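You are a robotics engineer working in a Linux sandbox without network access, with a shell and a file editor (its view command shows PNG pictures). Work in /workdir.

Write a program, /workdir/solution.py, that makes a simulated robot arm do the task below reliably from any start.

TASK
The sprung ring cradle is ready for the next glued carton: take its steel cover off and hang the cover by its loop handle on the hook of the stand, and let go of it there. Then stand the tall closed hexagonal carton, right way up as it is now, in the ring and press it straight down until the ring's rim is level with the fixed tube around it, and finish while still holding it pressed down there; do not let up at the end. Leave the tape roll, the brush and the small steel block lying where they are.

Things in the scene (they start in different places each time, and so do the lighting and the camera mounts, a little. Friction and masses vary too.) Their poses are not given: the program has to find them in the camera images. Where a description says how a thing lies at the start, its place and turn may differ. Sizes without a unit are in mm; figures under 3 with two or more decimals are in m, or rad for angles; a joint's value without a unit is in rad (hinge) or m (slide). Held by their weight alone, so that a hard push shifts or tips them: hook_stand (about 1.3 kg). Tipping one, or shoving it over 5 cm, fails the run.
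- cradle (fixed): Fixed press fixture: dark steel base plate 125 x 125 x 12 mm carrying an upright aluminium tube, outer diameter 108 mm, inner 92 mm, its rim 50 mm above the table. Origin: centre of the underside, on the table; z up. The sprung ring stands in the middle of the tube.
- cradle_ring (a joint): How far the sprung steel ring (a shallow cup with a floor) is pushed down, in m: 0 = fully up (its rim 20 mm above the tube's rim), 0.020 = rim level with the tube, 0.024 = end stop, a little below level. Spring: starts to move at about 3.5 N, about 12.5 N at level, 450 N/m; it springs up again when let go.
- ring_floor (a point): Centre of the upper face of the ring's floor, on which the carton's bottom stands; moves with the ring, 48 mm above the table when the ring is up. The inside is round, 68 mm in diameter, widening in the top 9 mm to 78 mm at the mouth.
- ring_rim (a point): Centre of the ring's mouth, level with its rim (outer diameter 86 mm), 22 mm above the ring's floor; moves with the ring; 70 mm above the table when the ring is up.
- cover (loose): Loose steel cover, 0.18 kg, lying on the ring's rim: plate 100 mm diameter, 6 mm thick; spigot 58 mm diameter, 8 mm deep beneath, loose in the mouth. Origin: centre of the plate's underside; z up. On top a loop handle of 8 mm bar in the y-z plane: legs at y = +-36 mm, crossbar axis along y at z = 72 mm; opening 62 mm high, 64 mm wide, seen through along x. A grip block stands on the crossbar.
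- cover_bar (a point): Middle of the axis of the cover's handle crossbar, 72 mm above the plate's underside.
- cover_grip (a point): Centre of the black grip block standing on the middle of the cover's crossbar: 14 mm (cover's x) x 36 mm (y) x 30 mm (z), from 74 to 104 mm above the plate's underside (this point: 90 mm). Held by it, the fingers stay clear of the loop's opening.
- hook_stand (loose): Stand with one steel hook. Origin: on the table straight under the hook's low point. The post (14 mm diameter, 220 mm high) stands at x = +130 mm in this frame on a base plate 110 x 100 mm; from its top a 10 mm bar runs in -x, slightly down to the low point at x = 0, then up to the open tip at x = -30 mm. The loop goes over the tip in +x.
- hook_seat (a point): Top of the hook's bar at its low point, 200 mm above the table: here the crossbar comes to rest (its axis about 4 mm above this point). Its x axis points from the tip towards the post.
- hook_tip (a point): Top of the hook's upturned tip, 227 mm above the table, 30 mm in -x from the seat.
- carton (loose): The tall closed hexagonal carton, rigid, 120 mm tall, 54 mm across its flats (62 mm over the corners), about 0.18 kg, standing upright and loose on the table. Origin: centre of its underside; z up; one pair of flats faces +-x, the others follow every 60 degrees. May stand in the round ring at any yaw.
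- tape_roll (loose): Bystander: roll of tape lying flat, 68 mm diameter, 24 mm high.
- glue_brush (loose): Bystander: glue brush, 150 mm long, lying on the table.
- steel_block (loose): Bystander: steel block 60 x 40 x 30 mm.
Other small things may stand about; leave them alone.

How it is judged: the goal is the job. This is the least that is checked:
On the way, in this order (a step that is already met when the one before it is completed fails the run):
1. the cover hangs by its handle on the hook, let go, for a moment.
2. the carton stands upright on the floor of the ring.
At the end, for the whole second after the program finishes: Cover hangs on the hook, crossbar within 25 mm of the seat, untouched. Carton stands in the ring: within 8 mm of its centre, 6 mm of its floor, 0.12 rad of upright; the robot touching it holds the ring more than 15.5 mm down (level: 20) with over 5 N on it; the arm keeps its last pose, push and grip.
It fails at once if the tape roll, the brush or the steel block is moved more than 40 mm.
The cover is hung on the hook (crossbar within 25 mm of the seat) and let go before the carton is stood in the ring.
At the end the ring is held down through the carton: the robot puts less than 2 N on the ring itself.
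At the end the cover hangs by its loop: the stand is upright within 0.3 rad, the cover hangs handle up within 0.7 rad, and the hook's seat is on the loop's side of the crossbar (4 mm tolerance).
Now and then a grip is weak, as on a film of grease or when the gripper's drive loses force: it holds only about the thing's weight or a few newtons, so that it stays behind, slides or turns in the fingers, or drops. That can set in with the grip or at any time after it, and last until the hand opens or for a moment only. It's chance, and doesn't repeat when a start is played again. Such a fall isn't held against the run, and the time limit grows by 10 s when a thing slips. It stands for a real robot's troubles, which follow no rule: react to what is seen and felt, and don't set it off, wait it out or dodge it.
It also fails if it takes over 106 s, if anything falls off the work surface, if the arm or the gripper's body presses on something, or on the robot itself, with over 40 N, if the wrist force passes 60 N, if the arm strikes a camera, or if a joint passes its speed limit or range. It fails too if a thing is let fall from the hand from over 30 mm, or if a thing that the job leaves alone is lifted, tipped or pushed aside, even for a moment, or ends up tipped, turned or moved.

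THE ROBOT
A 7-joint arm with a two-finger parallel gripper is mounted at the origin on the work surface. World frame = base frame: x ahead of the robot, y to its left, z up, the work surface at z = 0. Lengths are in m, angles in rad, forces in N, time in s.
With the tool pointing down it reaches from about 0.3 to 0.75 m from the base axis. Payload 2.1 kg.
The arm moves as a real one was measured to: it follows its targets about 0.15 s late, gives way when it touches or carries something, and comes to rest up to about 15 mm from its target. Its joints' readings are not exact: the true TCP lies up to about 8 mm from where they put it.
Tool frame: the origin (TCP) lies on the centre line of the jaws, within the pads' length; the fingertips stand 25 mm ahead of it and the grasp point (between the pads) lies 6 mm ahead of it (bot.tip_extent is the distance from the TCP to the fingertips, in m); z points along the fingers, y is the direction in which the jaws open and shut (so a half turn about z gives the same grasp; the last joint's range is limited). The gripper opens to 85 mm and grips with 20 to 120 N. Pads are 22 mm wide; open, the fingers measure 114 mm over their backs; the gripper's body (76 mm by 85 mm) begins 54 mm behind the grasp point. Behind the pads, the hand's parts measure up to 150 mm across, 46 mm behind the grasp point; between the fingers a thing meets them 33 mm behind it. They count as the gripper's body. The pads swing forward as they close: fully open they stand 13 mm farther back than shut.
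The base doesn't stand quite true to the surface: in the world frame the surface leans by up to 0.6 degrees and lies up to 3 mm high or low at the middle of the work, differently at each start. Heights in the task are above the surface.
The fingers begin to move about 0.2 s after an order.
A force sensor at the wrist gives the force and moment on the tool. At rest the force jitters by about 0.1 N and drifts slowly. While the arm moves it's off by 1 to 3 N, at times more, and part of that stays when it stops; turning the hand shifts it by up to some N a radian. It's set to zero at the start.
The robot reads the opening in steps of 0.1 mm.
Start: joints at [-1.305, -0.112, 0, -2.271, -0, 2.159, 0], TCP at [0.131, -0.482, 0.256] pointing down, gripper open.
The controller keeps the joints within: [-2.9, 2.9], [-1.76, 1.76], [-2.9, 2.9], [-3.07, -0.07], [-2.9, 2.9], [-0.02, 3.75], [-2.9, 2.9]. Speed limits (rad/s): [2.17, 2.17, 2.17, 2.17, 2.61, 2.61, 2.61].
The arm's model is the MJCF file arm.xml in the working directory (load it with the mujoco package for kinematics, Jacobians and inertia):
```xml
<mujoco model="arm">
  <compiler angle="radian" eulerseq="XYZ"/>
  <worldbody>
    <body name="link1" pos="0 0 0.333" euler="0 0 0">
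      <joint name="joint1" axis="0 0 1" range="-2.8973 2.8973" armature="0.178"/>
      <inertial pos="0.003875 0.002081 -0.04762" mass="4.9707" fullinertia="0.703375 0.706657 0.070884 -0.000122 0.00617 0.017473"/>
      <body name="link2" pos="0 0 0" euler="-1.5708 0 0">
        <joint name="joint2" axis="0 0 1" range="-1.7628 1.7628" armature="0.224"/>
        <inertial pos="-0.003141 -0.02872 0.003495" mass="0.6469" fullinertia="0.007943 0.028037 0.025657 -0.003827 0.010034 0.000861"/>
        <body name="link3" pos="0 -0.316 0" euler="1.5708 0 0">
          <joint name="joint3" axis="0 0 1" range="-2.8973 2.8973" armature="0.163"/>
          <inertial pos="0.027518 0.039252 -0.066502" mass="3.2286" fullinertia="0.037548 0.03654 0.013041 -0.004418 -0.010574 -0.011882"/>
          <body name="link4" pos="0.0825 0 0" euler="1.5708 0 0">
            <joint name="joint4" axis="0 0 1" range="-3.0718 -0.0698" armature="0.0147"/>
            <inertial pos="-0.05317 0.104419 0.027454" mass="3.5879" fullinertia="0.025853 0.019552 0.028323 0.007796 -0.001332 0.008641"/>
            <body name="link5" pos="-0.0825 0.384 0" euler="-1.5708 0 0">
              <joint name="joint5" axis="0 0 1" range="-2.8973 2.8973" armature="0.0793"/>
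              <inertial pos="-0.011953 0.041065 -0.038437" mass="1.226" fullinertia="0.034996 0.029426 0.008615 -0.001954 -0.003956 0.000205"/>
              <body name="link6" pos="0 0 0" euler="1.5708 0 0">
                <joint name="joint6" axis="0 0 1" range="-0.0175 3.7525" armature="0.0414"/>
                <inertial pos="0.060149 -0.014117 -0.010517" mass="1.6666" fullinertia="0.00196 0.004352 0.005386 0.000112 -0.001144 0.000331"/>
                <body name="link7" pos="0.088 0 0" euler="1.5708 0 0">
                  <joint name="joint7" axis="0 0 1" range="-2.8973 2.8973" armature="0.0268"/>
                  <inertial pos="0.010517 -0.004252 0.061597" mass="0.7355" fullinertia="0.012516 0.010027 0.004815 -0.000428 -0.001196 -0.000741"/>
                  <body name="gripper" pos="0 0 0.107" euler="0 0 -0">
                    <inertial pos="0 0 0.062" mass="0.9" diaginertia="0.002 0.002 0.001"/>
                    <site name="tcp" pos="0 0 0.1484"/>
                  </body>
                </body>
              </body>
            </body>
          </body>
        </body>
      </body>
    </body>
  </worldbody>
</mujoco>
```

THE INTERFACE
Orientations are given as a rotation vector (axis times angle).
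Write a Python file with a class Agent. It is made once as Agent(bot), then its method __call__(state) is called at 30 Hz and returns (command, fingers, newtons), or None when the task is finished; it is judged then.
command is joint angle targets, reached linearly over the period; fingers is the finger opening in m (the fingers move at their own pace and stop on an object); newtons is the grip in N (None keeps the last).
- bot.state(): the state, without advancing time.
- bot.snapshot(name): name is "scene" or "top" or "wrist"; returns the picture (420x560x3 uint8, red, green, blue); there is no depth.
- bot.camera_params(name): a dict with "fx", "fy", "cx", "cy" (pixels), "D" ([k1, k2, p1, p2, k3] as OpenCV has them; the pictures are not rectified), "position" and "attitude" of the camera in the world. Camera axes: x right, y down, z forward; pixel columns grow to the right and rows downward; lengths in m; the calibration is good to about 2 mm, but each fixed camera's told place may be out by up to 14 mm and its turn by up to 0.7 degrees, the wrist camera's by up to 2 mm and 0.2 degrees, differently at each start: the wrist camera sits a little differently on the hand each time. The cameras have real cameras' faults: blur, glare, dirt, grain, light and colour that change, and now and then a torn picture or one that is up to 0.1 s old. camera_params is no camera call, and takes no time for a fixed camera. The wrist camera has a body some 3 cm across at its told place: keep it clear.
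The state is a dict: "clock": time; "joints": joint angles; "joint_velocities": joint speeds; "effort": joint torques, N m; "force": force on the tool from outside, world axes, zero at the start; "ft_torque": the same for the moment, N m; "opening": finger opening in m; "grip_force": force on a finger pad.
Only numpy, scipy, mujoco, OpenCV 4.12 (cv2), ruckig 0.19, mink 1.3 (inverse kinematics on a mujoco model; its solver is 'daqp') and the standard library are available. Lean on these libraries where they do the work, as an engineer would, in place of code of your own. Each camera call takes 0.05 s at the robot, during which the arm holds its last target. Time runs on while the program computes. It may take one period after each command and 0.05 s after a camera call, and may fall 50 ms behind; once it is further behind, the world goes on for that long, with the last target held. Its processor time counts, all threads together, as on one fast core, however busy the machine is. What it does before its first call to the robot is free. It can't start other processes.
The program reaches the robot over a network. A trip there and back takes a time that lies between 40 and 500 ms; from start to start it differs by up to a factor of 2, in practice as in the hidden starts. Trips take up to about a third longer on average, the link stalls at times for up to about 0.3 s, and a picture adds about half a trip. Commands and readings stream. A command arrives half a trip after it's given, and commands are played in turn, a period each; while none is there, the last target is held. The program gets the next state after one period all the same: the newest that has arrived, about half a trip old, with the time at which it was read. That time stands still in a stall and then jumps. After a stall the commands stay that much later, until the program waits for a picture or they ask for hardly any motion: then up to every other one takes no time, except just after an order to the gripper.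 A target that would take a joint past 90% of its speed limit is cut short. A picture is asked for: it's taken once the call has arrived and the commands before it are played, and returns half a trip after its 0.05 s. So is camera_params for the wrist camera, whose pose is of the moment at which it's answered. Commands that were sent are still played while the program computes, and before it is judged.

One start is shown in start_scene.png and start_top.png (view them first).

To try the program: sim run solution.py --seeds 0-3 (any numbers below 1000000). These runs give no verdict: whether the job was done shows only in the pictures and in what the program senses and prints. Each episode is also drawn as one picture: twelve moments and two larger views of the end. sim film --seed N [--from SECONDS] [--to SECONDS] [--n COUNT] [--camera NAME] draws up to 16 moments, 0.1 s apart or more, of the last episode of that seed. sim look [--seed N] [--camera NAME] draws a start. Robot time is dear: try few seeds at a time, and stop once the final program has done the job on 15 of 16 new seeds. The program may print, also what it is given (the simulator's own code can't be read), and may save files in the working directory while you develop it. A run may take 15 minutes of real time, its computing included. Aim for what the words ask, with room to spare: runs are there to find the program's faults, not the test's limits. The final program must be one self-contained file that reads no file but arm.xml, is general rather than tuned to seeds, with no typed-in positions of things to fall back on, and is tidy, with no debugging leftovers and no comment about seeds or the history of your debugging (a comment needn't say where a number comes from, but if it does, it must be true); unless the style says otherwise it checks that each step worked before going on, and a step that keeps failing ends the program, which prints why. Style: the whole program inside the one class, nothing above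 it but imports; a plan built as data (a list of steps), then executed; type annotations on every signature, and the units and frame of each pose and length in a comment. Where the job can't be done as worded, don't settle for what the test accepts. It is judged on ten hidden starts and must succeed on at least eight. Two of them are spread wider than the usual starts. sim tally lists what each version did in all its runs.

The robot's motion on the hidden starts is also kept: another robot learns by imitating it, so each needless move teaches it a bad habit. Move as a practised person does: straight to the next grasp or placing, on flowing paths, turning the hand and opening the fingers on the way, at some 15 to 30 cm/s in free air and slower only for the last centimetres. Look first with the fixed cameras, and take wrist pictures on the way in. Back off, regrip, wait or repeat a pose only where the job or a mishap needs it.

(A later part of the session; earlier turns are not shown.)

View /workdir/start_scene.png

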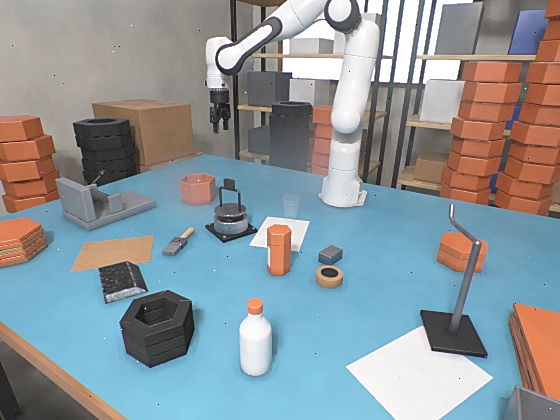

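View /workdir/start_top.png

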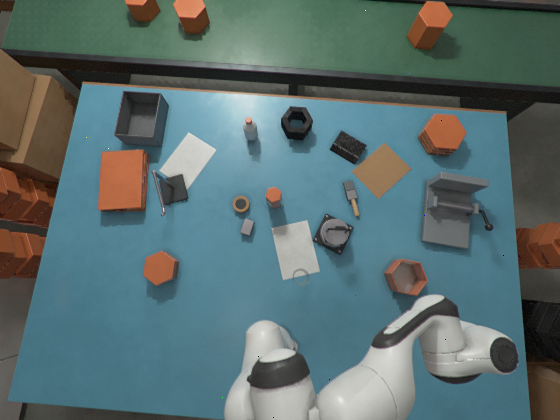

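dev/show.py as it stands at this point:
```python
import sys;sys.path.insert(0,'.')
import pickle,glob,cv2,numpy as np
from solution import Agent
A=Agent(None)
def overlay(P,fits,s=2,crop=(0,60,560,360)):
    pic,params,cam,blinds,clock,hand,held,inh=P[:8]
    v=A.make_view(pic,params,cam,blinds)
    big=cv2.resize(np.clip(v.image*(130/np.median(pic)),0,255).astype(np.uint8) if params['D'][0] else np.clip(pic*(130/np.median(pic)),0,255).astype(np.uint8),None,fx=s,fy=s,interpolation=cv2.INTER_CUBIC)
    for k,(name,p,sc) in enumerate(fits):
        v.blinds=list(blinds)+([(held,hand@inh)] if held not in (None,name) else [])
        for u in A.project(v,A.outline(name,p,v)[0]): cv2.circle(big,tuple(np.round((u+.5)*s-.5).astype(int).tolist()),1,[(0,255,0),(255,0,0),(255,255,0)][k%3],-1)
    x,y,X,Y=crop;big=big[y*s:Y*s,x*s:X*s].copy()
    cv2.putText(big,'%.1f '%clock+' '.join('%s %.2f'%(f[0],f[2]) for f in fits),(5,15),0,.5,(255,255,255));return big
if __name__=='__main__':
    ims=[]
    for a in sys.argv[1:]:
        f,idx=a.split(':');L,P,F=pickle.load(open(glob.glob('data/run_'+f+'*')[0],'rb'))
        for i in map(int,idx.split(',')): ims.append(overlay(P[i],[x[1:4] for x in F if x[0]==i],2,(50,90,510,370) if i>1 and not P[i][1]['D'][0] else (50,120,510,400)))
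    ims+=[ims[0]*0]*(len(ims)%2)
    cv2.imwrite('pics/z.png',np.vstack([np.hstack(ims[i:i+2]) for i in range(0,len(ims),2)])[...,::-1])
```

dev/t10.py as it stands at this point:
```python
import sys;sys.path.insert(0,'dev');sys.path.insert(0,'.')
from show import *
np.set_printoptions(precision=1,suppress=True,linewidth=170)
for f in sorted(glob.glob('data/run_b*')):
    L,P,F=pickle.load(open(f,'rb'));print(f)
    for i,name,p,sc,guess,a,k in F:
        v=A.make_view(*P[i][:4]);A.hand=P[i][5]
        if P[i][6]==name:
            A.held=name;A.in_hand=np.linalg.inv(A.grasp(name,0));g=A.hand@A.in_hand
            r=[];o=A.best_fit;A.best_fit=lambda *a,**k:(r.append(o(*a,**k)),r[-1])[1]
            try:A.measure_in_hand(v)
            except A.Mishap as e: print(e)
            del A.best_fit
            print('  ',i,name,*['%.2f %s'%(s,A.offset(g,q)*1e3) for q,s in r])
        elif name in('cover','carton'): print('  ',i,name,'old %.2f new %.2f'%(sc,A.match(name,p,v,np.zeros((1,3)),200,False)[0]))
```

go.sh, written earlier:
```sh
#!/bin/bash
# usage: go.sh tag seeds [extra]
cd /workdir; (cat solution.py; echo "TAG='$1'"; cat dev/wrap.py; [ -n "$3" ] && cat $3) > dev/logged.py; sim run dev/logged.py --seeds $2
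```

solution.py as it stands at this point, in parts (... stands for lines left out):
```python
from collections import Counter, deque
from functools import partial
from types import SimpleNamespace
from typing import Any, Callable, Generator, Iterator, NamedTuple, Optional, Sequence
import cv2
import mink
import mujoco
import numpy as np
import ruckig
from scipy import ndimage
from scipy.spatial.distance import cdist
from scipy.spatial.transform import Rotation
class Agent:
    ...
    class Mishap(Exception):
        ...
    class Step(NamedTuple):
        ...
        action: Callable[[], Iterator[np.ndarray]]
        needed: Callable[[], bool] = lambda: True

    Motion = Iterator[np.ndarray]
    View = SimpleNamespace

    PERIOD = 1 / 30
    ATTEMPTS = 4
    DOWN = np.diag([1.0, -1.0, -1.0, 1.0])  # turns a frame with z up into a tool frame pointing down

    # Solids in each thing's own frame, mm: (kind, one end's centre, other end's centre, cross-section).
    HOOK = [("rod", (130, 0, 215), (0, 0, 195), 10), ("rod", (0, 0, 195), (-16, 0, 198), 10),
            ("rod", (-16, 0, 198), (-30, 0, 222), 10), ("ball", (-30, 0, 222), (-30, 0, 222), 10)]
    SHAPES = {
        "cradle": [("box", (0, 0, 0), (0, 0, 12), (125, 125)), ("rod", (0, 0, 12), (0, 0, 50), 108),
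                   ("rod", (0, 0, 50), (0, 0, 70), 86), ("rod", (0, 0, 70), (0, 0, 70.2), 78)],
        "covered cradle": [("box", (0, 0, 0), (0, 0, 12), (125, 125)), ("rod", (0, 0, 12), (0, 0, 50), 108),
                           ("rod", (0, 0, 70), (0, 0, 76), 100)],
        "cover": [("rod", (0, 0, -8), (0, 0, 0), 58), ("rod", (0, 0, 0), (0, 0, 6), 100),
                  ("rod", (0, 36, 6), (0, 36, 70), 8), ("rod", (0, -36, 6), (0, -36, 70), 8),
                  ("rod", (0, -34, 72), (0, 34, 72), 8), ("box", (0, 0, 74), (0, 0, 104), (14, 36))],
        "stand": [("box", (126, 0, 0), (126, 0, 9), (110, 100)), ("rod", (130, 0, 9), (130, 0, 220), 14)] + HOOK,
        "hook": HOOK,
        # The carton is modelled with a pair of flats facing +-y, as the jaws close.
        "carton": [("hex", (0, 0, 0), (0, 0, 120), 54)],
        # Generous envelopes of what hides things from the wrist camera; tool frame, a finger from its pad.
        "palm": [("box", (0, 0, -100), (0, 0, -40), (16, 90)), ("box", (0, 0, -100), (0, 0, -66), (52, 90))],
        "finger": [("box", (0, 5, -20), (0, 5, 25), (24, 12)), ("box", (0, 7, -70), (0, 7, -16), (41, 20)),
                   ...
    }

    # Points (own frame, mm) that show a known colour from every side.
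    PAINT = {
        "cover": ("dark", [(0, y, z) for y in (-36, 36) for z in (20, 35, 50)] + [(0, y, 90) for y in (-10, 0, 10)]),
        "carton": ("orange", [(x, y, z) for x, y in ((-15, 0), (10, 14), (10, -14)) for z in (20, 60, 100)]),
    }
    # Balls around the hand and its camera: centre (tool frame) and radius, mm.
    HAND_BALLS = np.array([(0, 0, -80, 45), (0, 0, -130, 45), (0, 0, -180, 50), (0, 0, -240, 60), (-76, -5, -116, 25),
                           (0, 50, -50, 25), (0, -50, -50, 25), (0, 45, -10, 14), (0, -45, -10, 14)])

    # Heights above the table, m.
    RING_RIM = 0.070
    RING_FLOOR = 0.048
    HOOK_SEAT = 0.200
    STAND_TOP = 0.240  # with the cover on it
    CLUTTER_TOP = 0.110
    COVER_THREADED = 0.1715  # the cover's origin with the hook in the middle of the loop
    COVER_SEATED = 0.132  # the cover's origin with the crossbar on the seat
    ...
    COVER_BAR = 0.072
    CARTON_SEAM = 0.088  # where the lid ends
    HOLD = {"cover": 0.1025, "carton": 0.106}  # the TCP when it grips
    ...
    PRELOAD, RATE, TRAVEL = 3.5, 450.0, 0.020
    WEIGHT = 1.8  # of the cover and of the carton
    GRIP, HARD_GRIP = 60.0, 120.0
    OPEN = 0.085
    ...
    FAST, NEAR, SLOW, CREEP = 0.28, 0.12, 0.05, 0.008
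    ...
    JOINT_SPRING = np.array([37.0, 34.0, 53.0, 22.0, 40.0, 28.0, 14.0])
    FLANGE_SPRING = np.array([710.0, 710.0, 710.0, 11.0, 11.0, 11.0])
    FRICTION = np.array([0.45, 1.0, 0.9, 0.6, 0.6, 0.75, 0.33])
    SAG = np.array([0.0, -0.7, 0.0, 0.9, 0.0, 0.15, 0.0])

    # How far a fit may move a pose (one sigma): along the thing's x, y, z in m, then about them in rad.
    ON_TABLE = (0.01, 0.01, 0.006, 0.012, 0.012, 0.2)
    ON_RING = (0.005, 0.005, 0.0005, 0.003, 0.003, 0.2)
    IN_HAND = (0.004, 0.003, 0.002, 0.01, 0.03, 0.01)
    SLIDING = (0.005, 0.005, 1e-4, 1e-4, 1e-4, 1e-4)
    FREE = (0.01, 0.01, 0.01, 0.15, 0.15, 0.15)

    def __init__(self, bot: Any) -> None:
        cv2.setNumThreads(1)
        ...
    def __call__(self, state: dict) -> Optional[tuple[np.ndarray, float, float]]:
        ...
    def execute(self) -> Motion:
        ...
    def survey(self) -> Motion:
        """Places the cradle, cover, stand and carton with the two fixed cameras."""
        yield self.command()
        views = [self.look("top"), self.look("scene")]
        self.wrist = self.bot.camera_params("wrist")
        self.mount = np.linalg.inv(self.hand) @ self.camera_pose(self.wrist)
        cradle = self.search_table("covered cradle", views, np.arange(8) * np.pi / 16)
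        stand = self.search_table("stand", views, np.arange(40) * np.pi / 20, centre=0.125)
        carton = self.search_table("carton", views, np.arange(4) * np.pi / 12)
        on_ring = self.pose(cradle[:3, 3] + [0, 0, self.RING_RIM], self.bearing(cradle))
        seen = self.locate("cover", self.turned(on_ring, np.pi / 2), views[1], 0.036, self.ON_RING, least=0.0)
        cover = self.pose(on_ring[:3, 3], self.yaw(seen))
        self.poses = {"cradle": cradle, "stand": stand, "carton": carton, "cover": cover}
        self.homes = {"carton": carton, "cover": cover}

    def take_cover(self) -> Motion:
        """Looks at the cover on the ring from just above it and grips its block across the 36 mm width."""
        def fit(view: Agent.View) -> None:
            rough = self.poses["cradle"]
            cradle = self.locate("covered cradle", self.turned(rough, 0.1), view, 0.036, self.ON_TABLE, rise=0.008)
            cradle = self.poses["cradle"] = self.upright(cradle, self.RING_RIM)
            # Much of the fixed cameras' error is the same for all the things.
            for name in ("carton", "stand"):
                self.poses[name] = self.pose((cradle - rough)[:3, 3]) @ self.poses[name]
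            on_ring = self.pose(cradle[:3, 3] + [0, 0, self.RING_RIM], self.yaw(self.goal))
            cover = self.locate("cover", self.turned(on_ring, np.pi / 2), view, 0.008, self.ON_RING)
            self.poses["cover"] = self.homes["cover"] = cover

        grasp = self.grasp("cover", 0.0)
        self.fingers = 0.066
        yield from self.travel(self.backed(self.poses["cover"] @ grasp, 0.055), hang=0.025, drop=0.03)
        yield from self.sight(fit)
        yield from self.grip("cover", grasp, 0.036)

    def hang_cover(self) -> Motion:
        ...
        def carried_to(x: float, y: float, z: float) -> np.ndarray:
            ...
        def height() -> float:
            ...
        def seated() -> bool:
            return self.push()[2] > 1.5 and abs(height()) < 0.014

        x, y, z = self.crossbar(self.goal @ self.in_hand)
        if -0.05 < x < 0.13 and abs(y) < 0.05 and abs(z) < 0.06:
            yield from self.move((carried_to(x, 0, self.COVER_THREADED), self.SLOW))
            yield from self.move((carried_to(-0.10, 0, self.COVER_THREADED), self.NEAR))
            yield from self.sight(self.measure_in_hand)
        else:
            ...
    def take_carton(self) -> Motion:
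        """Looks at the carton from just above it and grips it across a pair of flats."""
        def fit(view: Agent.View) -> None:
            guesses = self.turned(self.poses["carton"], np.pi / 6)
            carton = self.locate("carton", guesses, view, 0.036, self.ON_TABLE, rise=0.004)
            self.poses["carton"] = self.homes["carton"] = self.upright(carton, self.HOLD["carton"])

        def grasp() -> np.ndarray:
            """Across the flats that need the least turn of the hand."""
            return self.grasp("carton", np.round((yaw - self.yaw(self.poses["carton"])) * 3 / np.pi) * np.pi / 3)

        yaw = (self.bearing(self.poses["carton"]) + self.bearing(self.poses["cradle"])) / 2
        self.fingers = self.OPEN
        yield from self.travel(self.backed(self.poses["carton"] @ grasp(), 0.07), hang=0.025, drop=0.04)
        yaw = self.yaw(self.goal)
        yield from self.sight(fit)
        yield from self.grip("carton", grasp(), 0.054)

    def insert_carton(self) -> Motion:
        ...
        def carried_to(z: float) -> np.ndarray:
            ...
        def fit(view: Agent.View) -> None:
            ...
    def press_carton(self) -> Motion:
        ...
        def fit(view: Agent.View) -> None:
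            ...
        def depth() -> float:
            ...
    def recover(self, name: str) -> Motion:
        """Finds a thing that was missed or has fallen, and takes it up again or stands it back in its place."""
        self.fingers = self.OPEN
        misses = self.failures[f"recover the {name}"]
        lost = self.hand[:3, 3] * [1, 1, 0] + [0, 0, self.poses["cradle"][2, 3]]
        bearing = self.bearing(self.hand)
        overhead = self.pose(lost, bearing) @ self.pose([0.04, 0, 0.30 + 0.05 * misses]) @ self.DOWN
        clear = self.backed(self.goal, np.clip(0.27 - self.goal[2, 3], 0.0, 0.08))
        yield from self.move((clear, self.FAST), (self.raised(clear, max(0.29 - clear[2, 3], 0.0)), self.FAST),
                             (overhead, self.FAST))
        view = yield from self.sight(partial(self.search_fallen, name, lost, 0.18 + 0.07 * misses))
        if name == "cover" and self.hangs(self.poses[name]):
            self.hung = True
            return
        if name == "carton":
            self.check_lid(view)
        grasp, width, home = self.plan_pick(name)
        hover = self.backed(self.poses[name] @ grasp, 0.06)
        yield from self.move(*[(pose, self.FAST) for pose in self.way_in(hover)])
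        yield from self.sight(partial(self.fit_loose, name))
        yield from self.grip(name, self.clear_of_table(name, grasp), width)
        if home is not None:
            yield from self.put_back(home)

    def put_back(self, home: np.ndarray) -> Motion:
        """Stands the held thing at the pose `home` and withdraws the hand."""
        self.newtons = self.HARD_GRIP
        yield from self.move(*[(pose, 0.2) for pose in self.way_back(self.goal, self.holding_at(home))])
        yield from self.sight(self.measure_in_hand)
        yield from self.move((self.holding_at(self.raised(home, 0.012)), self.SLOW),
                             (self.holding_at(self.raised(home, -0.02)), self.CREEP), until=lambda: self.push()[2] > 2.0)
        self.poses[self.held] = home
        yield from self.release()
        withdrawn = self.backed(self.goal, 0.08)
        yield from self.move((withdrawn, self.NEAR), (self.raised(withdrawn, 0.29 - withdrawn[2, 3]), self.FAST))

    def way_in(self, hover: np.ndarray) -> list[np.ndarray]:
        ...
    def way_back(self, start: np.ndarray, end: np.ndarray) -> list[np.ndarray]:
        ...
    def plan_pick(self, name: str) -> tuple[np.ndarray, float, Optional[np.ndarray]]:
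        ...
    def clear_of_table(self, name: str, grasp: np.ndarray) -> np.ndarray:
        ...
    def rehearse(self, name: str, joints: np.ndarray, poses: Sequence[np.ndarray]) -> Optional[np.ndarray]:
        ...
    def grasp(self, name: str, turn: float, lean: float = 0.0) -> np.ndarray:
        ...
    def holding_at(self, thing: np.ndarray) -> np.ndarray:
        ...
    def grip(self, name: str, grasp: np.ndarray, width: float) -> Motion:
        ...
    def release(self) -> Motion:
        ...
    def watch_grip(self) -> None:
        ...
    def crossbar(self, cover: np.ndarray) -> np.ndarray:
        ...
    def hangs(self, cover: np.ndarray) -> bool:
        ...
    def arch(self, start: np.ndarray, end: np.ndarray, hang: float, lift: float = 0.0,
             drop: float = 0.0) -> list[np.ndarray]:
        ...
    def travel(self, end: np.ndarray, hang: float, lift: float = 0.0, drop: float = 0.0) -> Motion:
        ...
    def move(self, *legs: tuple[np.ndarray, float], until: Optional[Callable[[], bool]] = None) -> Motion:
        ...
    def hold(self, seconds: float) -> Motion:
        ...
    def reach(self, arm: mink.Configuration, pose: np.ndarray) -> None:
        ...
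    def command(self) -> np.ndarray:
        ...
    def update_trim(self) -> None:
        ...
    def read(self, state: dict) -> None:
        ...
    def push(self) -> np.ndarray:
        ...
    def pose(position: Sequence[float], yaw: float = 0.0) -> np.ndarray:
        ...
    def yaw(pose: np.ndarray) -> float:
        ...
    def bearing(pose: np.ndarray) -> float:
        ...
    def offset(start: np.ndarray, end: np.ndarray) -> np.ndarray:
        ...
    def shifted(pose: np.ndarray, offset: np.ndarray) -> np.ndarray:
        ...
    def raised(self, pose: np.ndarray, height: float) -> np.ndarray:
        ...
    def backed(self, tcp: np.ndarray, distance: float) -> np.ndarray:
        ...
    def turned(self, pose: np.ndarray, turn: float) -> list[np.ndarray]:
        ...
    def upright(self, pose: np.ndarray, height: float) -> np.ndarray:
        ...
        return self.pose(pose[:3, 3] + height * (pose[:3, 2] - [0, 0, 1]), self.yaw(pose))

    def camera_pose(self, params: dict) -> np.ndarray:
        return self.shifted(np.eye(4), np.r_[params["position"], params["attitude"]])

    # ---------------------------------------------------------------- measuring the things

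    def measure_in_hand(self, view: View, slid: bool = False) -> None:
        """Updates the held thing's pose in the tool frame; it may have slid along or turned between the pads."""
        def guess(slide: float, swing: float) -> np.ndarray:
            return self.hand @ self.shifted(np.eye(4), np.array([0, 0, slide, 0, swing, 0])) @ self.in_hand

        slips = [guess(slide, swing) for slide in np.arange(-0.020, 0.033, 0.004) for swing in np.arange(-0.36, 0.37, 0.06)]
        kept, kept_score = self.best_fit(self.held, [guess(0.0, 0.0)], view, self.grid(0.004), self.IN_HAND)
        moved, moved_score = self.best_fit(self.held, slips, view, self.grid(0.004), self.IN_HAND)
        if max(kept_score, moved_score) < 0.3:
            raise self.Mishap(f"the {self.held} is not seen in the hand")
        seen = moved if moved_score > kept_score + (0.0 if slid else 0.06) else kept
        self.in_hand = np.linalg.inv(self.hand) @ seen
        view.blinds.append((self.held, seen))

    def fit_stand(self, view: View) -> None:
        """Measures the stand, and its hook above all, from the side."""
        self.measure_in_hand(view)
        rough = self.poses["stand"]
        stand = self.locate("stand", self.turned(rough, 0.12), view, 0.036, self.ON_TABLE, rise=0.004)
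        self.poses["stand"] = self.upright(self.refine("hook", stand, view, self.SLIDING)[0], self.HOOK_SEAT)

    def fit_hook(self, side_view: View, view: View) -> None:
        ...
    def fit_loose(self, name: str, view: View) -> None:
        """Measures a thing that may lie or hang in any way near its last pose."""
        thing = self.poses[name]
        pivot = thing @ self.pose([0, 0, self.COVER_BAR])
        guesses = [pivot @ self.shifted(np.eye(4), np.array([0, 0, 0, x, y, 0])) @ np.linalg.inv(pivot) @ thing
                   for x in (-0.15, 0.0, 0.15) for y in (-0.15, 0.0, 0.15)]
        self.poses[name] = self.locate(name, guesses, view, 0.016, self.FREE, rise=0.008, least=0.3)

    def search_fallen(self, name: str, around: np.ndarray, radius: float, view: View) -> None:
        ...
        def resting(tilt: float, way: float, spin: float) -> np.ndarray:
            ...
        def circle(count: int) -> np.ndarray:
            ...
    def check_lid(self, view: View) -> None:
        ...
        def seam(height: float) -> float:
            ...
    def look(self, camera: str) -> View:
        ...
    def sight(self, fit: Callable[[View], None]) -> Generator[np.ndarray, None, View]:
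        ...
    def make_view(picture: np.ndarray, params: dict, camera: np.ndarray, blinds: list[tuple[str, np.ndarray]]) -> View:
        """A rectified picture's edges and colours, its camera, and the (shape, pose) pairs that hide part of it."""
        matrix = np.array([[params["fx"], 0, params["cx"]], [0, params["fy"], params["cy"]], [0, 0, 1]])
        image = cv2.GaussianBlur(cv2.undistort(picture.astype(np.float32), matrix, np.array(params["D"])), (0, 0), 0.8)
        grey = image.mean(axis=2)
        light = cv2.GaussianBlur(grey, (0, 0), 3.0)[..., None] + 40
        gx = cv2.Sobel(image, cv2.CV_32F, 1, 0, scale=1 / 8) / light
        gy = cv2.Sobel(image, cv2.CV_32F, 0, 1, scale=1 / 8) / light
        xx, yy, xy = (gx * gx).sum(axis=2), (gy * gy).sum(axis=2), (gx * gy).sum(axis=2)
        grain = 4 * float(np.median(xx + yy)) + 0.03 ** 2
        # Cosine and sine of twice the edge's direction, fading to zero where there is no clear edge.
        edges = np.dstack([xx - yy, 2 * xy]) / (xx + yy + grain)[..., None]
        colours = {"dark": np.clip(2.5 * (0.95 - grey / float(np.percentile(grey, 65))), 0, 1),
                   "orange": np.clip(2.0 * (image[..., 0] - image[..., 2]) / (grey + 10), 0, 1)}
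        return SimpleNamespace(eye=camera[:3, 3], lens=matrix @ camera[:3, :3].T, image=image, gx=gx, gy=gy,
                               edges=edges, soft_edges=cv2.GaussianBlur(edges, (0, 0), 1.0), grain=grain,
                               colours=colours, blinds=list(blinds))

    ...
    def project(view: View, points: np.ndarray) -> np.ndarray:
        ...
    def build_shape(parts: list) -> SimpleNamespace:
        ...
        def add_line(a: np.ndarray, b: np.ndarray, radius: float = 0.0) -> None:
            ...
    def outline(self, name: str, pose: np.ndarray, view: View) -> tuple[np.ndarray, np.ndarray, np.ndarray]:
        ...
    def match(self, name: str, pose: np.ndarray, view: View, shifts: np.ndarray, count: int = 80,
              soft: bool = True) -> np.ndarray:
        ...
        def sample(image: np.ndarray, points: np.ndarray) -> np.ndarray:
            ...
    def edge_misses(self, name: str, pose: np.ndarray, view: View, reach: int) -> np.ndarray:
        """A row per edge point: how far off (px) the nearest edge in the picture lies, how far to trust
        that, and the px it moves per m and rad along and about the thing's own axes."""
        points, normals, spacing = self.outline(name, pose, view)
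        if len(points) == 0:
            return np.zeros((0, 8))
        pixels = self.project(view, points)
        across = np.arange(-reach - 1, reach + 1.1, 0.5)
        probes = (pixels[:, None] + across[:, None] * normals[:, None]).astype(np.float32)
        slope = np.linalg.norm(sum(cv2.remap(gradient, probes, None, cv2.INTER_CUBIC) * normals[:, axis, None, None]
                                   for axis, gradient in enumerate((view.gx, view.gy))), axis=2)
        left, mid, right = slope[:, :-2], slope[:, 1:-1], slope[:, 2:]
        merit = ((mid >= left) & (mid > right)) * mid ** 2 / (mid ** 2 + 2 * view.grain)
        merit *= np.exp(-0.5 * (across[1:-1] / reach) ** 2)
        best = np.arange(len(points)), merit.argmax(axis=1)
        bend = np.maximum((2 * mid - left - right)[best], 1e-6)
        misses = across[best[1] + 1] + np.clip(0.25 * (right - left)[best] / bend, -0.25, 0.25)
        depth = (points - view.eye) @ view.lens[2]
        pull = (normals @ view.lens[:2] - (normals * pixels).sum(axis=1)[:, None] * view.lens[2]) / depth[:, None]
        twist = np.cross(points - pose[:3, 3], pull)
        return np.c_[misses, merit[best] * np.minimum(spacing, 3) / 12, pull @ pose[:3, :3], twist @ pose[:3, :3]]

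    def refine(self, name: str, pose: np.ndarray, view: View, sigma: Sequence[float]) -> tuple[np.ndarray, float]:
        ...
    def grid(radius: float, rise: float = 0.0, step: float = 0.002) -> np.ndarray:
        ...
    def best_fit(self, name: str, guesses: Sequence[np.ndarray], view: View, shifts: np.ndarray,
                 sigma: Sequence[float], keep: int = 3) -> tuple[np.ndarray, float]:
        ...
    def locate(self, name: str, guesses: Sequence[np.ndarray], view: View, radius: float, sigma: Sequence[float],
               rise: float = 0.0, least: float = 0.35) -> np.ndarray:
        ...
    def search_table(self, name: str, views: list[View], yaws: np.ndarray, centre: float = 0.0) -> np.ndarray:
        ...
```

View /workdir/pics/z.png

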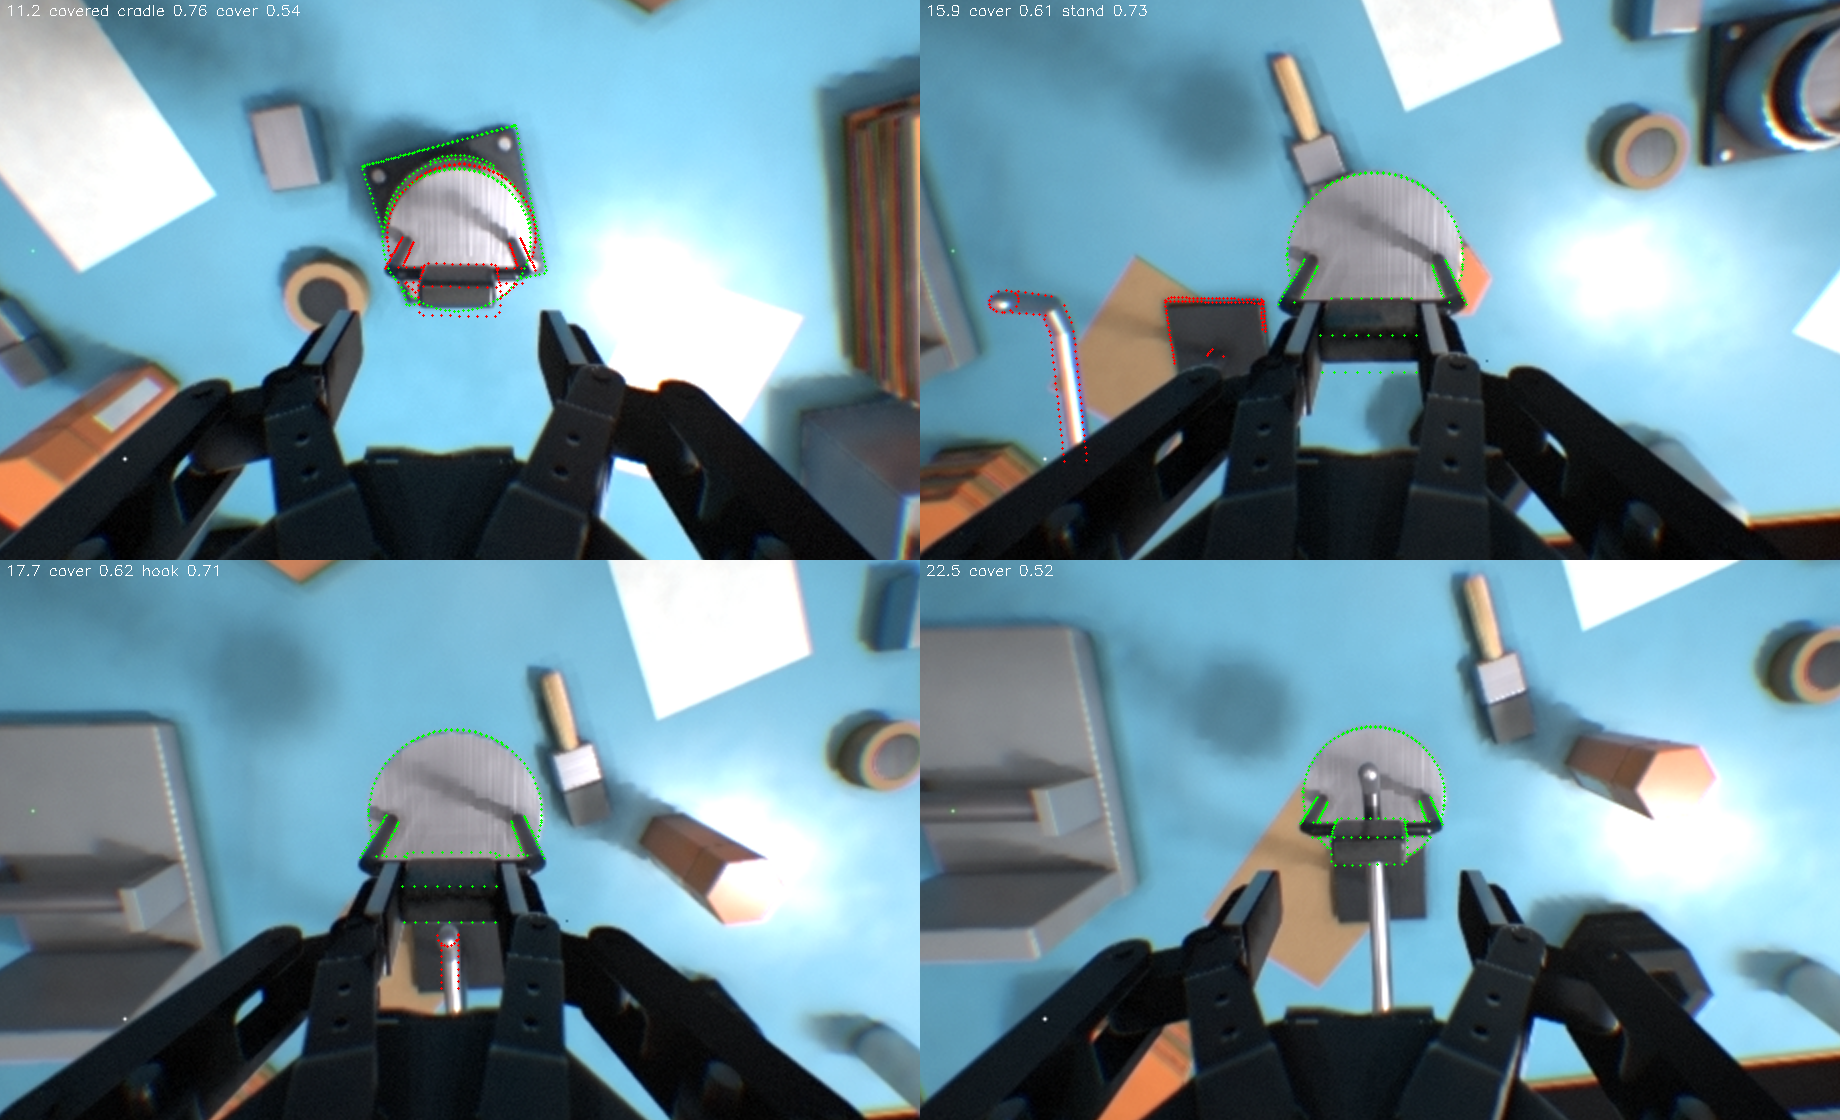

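```bash
cd /workdir; python - <<'E'
exec(open('dev/ed.py').read())
rep('''        light = cv2.GaussianBlur(grey, (0, 0), 3.0)[..., None] + 40
        gx = cv2.Sobel(image, cv2.CV_32F, 1, 0, scale=1 / 8) / light
        gy = cv2.Sobel(image, cv2.CV_32F, 0, 1, scale=1 / 8) / light
''','''        light = cv2.GaussianBlur(grey, (0, 0), 3.0) + 40
        gx, gy = (cv2.Sobel(image, cv2.CV_32F, dx, 1 - dx, scale=1 / 8) / light[..., None] for dx in (1, 0))
        # Blur mixes light linearly, so an edge is placed without bias only with the gamma taken out.
        linear = 255 * (np.maximum(image, 0) / 255) ** Agent.GAMMA
        slopes = [cv2.Sobel(linear, cv2.CV_32F, dx, 1 - dx, scale=1 / 8) for dx in (1, 0)]
''')
rep('image=image, gx=gx, gy=gy,','image=image, slopes=slopes,')
rep('''enumerate((view.gx, view.gy))), axis=2)''','''enumerate(view.slopes)), axis=2)
        clarity = np.linalg.norm(cv2.remap(view.edges, probes[:, 1:-1].copy(), None, cv2.INTER_LINEAR), axis=2)''')
rep("((mid >= left) & (mid > right)) * mid ** 2 / (mid ** 2 + 2 * view.grain)\n        merit *= np","((mid >= left) & (mid > right)) * clarity ** 2 * np")
rep(' grain=grain,','')
rep('np.minimum(spacing, 3) / 12','np.minimum(spacing, 5) / self.W')
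rep('    ATTEMPTS = 4\n','    ATTEMPTS = 4\n    GAMMA = 2.0\n    W = 6\n')
save()
E
cat > dev/t10.py <<'E'
import sys;sys.path.insert(0,'dev');sys.path.insert(0,'.')
from show import *
np.set_printoptions(precision=1,suppress=True,linewidth=200,sign='+')
S=A.SHAPES;A.shapes['handle']=A.build_shape(S['cover'][2:]);A.shapes['base']=A.build_shape(S['cradle'][:2]);A.PAINT['handle']=A.PAINT['cover']
D=[pickle.load(open(f,'rb')) for f in sorted(glob.glob('data/run_[ab]*'))]
def blinds(hand,w):
    pad=A.pose([0,w/2,0]);return [("palm",hand),("finger",hand@pad),("finger",hand@A.pose([0,0,0],np.pi)@pad)]
for G in (1,1.5,2.2):
  Agent.GAMMA=G;print('gamma',G)
  for L,P,F in D:
    out='';
    for i,name,p,sc,guess,a,k in F:
        if i<2: continue
        v=A.make_view(*P[i][:4]);hand=P[i][5]
        if name=='covered cradle' and sc<.8:
            cov=[f for f in F if f[0]==i and f[1]=='cover'][0][2];out+='\n'
            zs=[A.refine('covered cradle',p,v,A.ON_TABLE)[0][2,3]]
            sg=(.005,.005,.008,.01,.01,.2)
            c=A.best_fit('cover',[cov],v,A.grid(.006,.008),sg)[0];h=A.best_fit('handle',[cov],v,A.grid(.006,.008),sg)[0]
            v.blinds.append(('cover',c));zs+=[A.refine('base',p,v,A.ON_TABLE)[0][2,3],c[2,3]-.07,h[2,3]-.07]
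            out+='  z cc/base/cover/handle %s'%(np.array(zs)*1e3)
        elif name=='cover' and P[i][6]=='cover' and sc>.45:
            l=[l for l in L if l['held']=='cover' and l['s']['clock']<P[i][4]];j=max(n for n,x in enumerate(L) if x['held'] is None and x['s']['clock']<P[i][4]);gh=L[j]['hand']
            r=[]
            for nm in('cover','handle'):
                g=hand@np.linalg.inv(A.grasp('cover',0));q=A.best_fit(nm,[A.backed(g,z) for z in np.arange(-.004,.017,.004)],v,A.grid(.004),(.004,.003,.006,.01,.02,.01))[0]
                r.append((gh@np.linalg.inv(hand)@q@[0,0,.072,1])[2]-.142)
            out+='  inhand %s'%(np.array(r)*1e3)
        elif name=='cradle': out+='  cradle %.1f'%(A.refine(name,p,v,A.ON_TABLE)[0][2,3]*1e3)
    print(out[1:])
E
python dev/t10.py
```

```text
gamma 1
  z cc/base/cover/handle [ +1.7  +3.3 +12.9  -2.5]  inhand [+0.7 +1.4]
  z cc/base/cover/handle [ +1.3  -0.7 +11.4  -3. ]  inhand [-0.3 -1.1]
  z cc/base/cover/handle [+2.5 +3.  -0.8 -3.8]  inhand [-0.7 -2.9]  inhand [-1.2 -2. ]
  z cc/base/cover/handle [+1.8 +1.8 -0.7 -4.4]  inhand [+1.6 -2.7]  inhand [+1.7 +2.5]  cradle -0.4
  z cc/base/cover/handle [+3.6 +3.8 -1.4 -1.9]
  z cc/base/cover/handle [+5.4 +5.4 -1.4 -1.4]  inhand [-2.5 -8.3]  inhand [+0.5 -9.1]  cradle 1.1
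  z cc/base/cover/handle [+2.9 +3.6 -1.1 -4.5]  inhand [-0.8 -4.3]  inhand [+0.4 -6. ]  cradle 3.3
gamma 1.5
  z cc/base/cover/handle [ +1.4  +3.8 +12.8  -1.8]  inhand [+0.9 +1.6]
  z cc/base/cover/handle [ +0.8  -0.7 +11.   -2.3]  inhand [+0.2 -0.6]
  z cc/base/cover/handle [+3.  +4.  -1.  -3.1]  inhand [-1.7 -2.4]  inhand [-0.7 -1.5]
  z cc/base/cover/handle [+2.2 +2.5 -0.4 -3.6]  inhand [+1.8 +2.9]  inhand [+1.9 +2.8]  cradle -0.2
  z cc/base/cover/handle [+4.2 +4.9 -2.  -1.5]
  z cc/base/cover/handle [+6.6 +6.7 -2.1 -1. ]  inhand [-1.9 -8.3]  inhand [-2.8 -4. ]  cradle 1.3
  z cc/base/cover/handle [+2.6 +4.1 -0.4 -3.9]  inhand [-0.6 -4.7]  inhand [+0.5 -6. ]  cradle 3.2
gamma 2.2
  z cc/base/cover/handle [ +1.3  +3.7 +13.5  -0.9]  inhand [+1.1 +1.7]
  z cc/base/cover/handle [ +0.5  -0.6 +10.7  -2.8]  inhand [+0.6 -0.1]
  z cc/base/cover/handle [+4.1 +5.6 -1.  -2.3]  inhand [-1.  -1.9]  inhand [-0.2 -0.9]
  z cc/base/cover/handle [+2.9 +4.1 -0.2 -2.7]  inhand [+2.1 -1.5]  inhand [+2.  +3.2]  cradle 0.0
  z cc/base/cover/handle [+3.9 +5.9 -3.4 -1.8]
  z cc/base/cover/handle [ +8.  +10.6  -3.2  -0.6]  inhand [-1.7 -7.3]  inhand [-2.1 -3.3]  cradle 1.5
  z cc/base/cover/handle [-1.3 +0.3 +0.2 -2.9]  inhand [-0.1 -4.4]  inhand [+0.6 -6.6]  cradle 2.8
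```

```bash
cd /workdir; python - <<'E'
exec(open('dev/ed.py').read())
between('        gx, gy = (cv2.Sobel','        xx, yy, xy','''        slopes = [cv2.Sobel(image, cv2.CV_32F, dx, 1 - dx, scale=1 / 8) for dx in (1, 0)]
        gx, gy = (slope / light[..., None] for slope in slopes)
''')
rep('    GAMMA = 2.0\n    W = 6\n','');rep('self.W\n' if 'self.W\n' in s else '/ self.W,','/ 6,')
rep('''    SHAPES = {
''','''    HANDLE = [("rod", (0, 36, 6), (0, 36, 70), 8), ("rod", (0, -36, 6), (0, -36, 70), 8),
              ("rod", (0, -34, 72), (0, 34, 72), 8), ("box", (0, 0, 74), (0, 0, 104), (14, 36))]
    SHAPES = {
''')
between('        "cover": [("rod", (0, 0, -8)','        "stand": [','''        "cover": [("rod", (0, 0, -8), (0, 0, 0), 58), ("rod", (0, 0, 0), (0, 0, 6), 100)] + HANDLE,
        "handle": HANDLE,
''')
between('    PAINT = {','    # Balls around','''    PAINT = dict.fromkeys(("cover", "handle"), ("dark", [(0, y, z) for y in (-36, 36) for z in (20, 35, 50)] + [(0, 0, 90)] * 3))
    PAINT["carton"] = ("orange", [(x, y, z) for x, y in ((-15, 0), (10, 14), (10, -14)) for z in (20, 60, 100)])
''')
rep('ON_RING = (0.005, 0.005, 0.0005, 0.003, 0.003, 0.2)','ON_RING = (0.005, 0.005, 0.003, 0.005, 0.005, 0.2)')
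rep('''            cover = self.locate("cover", self.turned(on_ring, np.pi / 2), view, 0.008, self.ON_RING)
            self.poses["cover"] = self.homes["cover"] = cover
''','''            # The plate's edge is easily taken for the tube's, so the cover is measured by its handle.
            cover = self.locate("handle", self.turned(on_ring, np.pi / 2), view, 0.010, self.ON_RING, rise=0.004, least=0.25)
            self.poses["cover"] = self.homes["cover"] = self.upright(cover, self.HOLD["cover"])
''')
rep('''        def fit(view: Agent.View) -> None:
            self.measure_in_hand(view, slid=True)

''','')
rep('''> 0.006:
            yield from self.sight(fit)''','''> 0.006:
            yield from self.sight(self.measure_in_hand)''')
between('    def measure_in_hand','    def fit_stand','''    def measure_in_hand(self, view: View) -> None:
        """Updates the held thing's pose in the tool frame; it may have slid along or turned between the pads."""
        def guess(slide: float, swing: float) -> np.ndarray:
            return self.hand @ self.shifted(np.eye(4), np.array([0, 0, slide, 0, swing, 0])) @ self.in_hand

        def merit(fit: tuple[np.ndarray, float]) -> float:
            """The match, less a little for the slip that it takes."""
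            slip = self.offset(self.hand, self.holding_at(fit[0]))
            return fit[1] - 3.0 * np.linalg.norm(slip[:3]) - 0.3 * np.linalg.norm(slip[3:])

        slips = [guess(slide, swing) for slide in np.arange(-0.020, 0.033, 0.004) for swing in np.arange(-0.36, 0.37, 0.06)]
        seen, score = max((self.best_fit(self.held, guesses, view, self.grid(0.004), self.IN_HAND)
                           for guesses in ([guess(0.0, 0.0)], slips)), key=merit)
        if score < 0.3:
            raise self.Mishap(f"the {self.held} is not seen in the hand")
        self.in_hand = np.linalg.inv(self.hand) @ seen
        view.blinds.append((self.held, seen))

''')
rep('rise=0.008, least=0.3)','rise=0.008, least=0.22)')
rep('"""Finds a thing that was missed','"""Finds a thing that was missed')
save()
E
grep -n "/ 6," solution.py; dev/go.sh c 1-4
```

```text
377:                grasp = self.clear_of_table(name, self.grasp(name, sixth * np.pi / 6, lean))
702:            loose = [resting(0.0, way / 6, 0.0) for way in circle(4)]
891:        return np.c_[misses, merit[best] * np.minimum(spacing, 5) / 6, pull @ pose[:3, :3], twist @ pose[:3, :3]]
seed 1: ran (31.12 s, 3.02 s of it while the program computed)
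  peaks (forces smoothed over 0.04 s; joint_speed as a share of its limit): {'wrist_N': 11.22, 'joint_speed': 0.39}
  printed:
      0.0 #1 cover 0.73 [  20   -8   -2    0    0 -462] z 68.2 tilt 0.00
      7.6 #2 covered cradle 0.69 [  9 -15   3  -7  -2   3] z 2.9 tilt 0.01
      7.6 #2 handle 0.62 [ 1  0 -5 -2  0 42] z 67.9 tilt 0.00
      12.6 #3 cover 0.51 [-3 -4  0  0 16 -3] z 175.5 tilt 0.01
      12.6 #3 cover 0.51 [-3 -4  0  0 16 -3] z 175.5 tilt 0.01
      12.6 #3 stand 0.67 [  1 -15  -3 -10   8  12] z -0.1 tilt 0.01
      14.5 #4 cover 0.57 [ 0  0  0 -4  4  0] z 171.6 tilt 0.02
      14.5 #4 cover 0.57 [ 0  0 -5 -4 -1  3] z 166.3 tilt 0.01
      14.5 #4 hook 0.00 [14  3  0  0  0  0] z -0.2 tilt 0.00
      15.2 #5 cover 0.57 [ 0  0  0 -1  1  0] z 171.8 tilt 0.01
      15.2 #5 cover 0.57 [ 0  0  0 -1  1  0] z 171.8 tilt 0.01
      15.2 #5 hook 0.39 [14  3  0  0  0  0] z -0.2 tilt 0.00
      stand z -0.9
      release: bar [ 5.4 -0.1 -0. ] stand z 5.2 push [-1.1  0.7  4.2]
      19.4 #6 cover 0.37 [-22  -5   2 150  94  41] z 139.5 tilt 0.18
      hangs? [-14.9  -7.7   1.1]
      22.1 #7 carton 0.83 [ -6  -5   0 -12  -3  -2] z 2.5 tilt 0.01
      26.8 #8 carton 0.79 [ 0 -2  0 -7  5  4] z 104.1 tilt 0.01
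      26.8 #8 carton 0.79 [ 0 -2  0 -7  5  4] z 104.1 tilt 0.01
      26.8 #8 cradle 0.82 [  1   0  -2 -10  -4   4] z 0.8 tilt 0.01
    Done: the cover hangs on the hook and the carton holds the ring down.
      end: push [-1.5 -0.1 13.1] depth 18.7 lag 13 grip 67
    data/run_c_2485_0088.pkl
seed 2: ran (32.49 s, 3.03 s of it while the program computed)
  peaks (forces smoothed over 0.04 s; joint_speed as a share of its limit): {'wrist_N': 11.24, 'joint_speed': 0.45}
  printed:
      0.0 #1 cover 0.64 [ 3 10 -2  0  0 65] z 68.1 tilt 0.00
      7.2 #2 covered cradle 0.73 [ -1 -15   2  -6  -8   7] z 2.3 tilt 0.01
      7.2 #2 handle 0.59 [ 0  1 -5  0 -2 36] z 66.9 tilt 0.00
      11.8 #3 cover 0.57 [ -2   1  -1 -10 -13   1] z 174.5 tilt 0.02
      11.8 #3 cover 0.58 [-2  1 -3 -3 -3  1] z 172.6 tilt 0.02
      11.8 #3 stand 0.64 [10  9 -2  6 -1  2] z 0.1 tilt 0.01
      13.8 #4 cover 0.44 [ 0  0  0 -2 -2  1] z 170.0 tilt 0.01
      13.8 #4 cover 0.44 [ 0  0  4 11 11 -1] z 173.4 tilt 0.01
      13.8 #4 hook 0.42 [-4 -1  0  0  0  0] z 0.1 tilt 0.00
      stand z 2.9
      release: bar [ 4.1 -0.1 -0. ] stand z 1.1 push [-0.7 -0.1  1.7]
      19.0 #5 cover 0.29 [ 1 -2  1 -9  2 -6] z 134.1 tilt 0.01
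      hangs? [ 5.8 -0.2  1. ]
      22.8 #6 carton 0.82 [-10  -8  -4  -5  -5  33] z -1.4 tilt 0.01
      28.1 #7 carton 0.71 [ 0  0  0 -4  0 -4] z 103.1 tilt 0.01
      28.1 #7 carton 0.72 [ 0  0  3 -5 -4 -5] z 105.8 tilt 0.00
      28.1 #7 cradle 0.79 [  0  -1  -2 -10  -9  -2] z 0.1 tilt 0.01
    Done: the cover hangs on the hook and the carton holds the ring down.
      end: push [-0.8 -0.1 12.6] depth 19.1 lag 15 grip 66
    data/run_c_2541_0123.pkl
seed 3: ran (31.37 s, 2.34 s of it while the program computed)
  peaks (forces smoothed over 0.04 s; joint_speed as a share of its limit): {'wrist_N': 15.02, 'joint_speed': 0.48}
  printed:
      0.0 #1 cover 0.71 [  12    8   -2   -1    0 -623] z 68.2 tilt 0.00
      6.9 #2 covered cradle 0.75 [  6   1   4   3 -13   4] z 4.1 tilt 0.01
      6.9 #2 handle 0.54 [-1  1 -4  0  1 30] z 69.8 tilt 0.00
      11.6 #3 cover 0.62 [ -1   0   1  -1 -14   0] z 177.4 tilt 0.02
      11.6 #3 cover 0.69 [-1  0 -6 -2 -6  0] z 170.9 tilt 0.01
      11.6 #3 stand 0.65 [ -4 -10  -5   8  -5 -36] z -0.6 tilt 0.01
      13.6 #4 cover 0.66 [-1  0  1 -2  0  2] z 172.6 tilt 0.00
      13.6 #4 cover 0.66 [-1  0  1 -2  0  2] z 172.6 tilt 0.00
      13.6 #4 hook 0.25 [5 5 0 0 0 0] z -0.6 tilt 0.00
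      stand z 4.8
      release: bar [ 4.3 -0.1 -0. ] stand z -3.5 push [-0.2  0.3  1.7]
      19.4 #5 cover 0.52 [  0   0   3  12 -24   0] z 132.0 tilt 0.03
      hangs? [ 2.3 -1.   3.4]
      22.0 #6 carton 0.76 [ -5  -6  -4  -9  -9 -14] z -0.0 tilt 0.01
      27.1 #7 carton 0.40 [ 2  0  1 -3  5  1] z 105.1 tilt 0.01
      27.1 #7 carton 0.55 [  28   17    8  186 -308    0] z 111.8 tilt 0.36
      27.1 #7 cradle 0.66 [-1 -4  6 -2  1 50] z 9.9 tilt 0.00
    Done: the cover hangs on the hook and the carton holds the ring down.
      end: push [ 3.   4.8 16.4] depth 14.6 lag 12 grip 68
    data/run_c_2556_0012.pkl
seed 4: ran (32.15 s, 3.07 s of it while the program computed)
  peaks (forces smoothed over 0.04 s; joint_speed as a share of its limit): {'wrist_N': 11.52, 'joint_speed': 0.32}
  printed:
      0.0 #1 cover 0.81 [-10  -8   0   0   0  91] z 69.5 tilt 0.00
      7.3 #2 covered cradle 0.67 [20 -2  4 -7 -5 16] z 3.5 tilt 0.01
      7.3 #2 handle 0.65 [  2   2  -6  -1  -2 -83] z 67.9 tilt 0.00
      11.3 #3 cover 0.61 [-2 -1 -1 -4  9  1] z 176.1 tilt 0.02
      11.3 #3 cover 0.62 [-2 -1 -3 -7 19  1] z 174.1 tilt 0.03
      11.3 #3 stand 0.74 [  0  -4   1 -13  -6  18] z 4.3 tilt 0.01
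      13.3 #4 cover 0.65 [ -1   0   0   5 -14  -1] z 174.5 tilt 0.02
      13.3 #4 cover 0.66 [-1  0 -2  5 -5 -3] z 172.8 tilt 0.01
      13.3 #4 hook 0.65 [-1  4  0  0  0  0] z 4.3 tilt 0.00
      stand z 1.0
      release: bar [ 4.2 -0.5 -0. ] stand z -0.3 push [-0.5 -0.4  1.6]
      18.2 #5 cover 0.52 [ 0 -1  1  6 10  2] z 132.7 tilt 0.01
      hangs? [ 5.  -2.3  1. ]
      22.2 #6 carton 0.78 [  0   3   1 -11  -5   3] z 4.8 tilt 0.01
      27.6 #7 carton 0.58 [ 1  0 -1 -4 12  0] z 103.9 tilt 0.01
      27.6 #7 carton 0.61 [  34    9    4   94 -350   -3] z 108.6 tilt 0.37
      27.6 #7 cradle 0.84 [  0   0  -1 -12  -1  -5] z 2.2 tilt 0.01
    Done: the cover hangs on the hook and the carton holds the ring down.
      end: push [-0.3 -0.1 12.5] depth 20.5 lag 14 grip 67
    data/run_c_2481_0038.pkl
seed 1 drawn, picture: /workdir/pics/film_20_1.png
seed 2 drawn, picture: /workdir/pics/film_20_2.png
seed 3 drawn, picture: /workdir/pics/film_20_3.png
seed 4 drawn, picture: /workdir/pics/film_20_4.png
4 run
```

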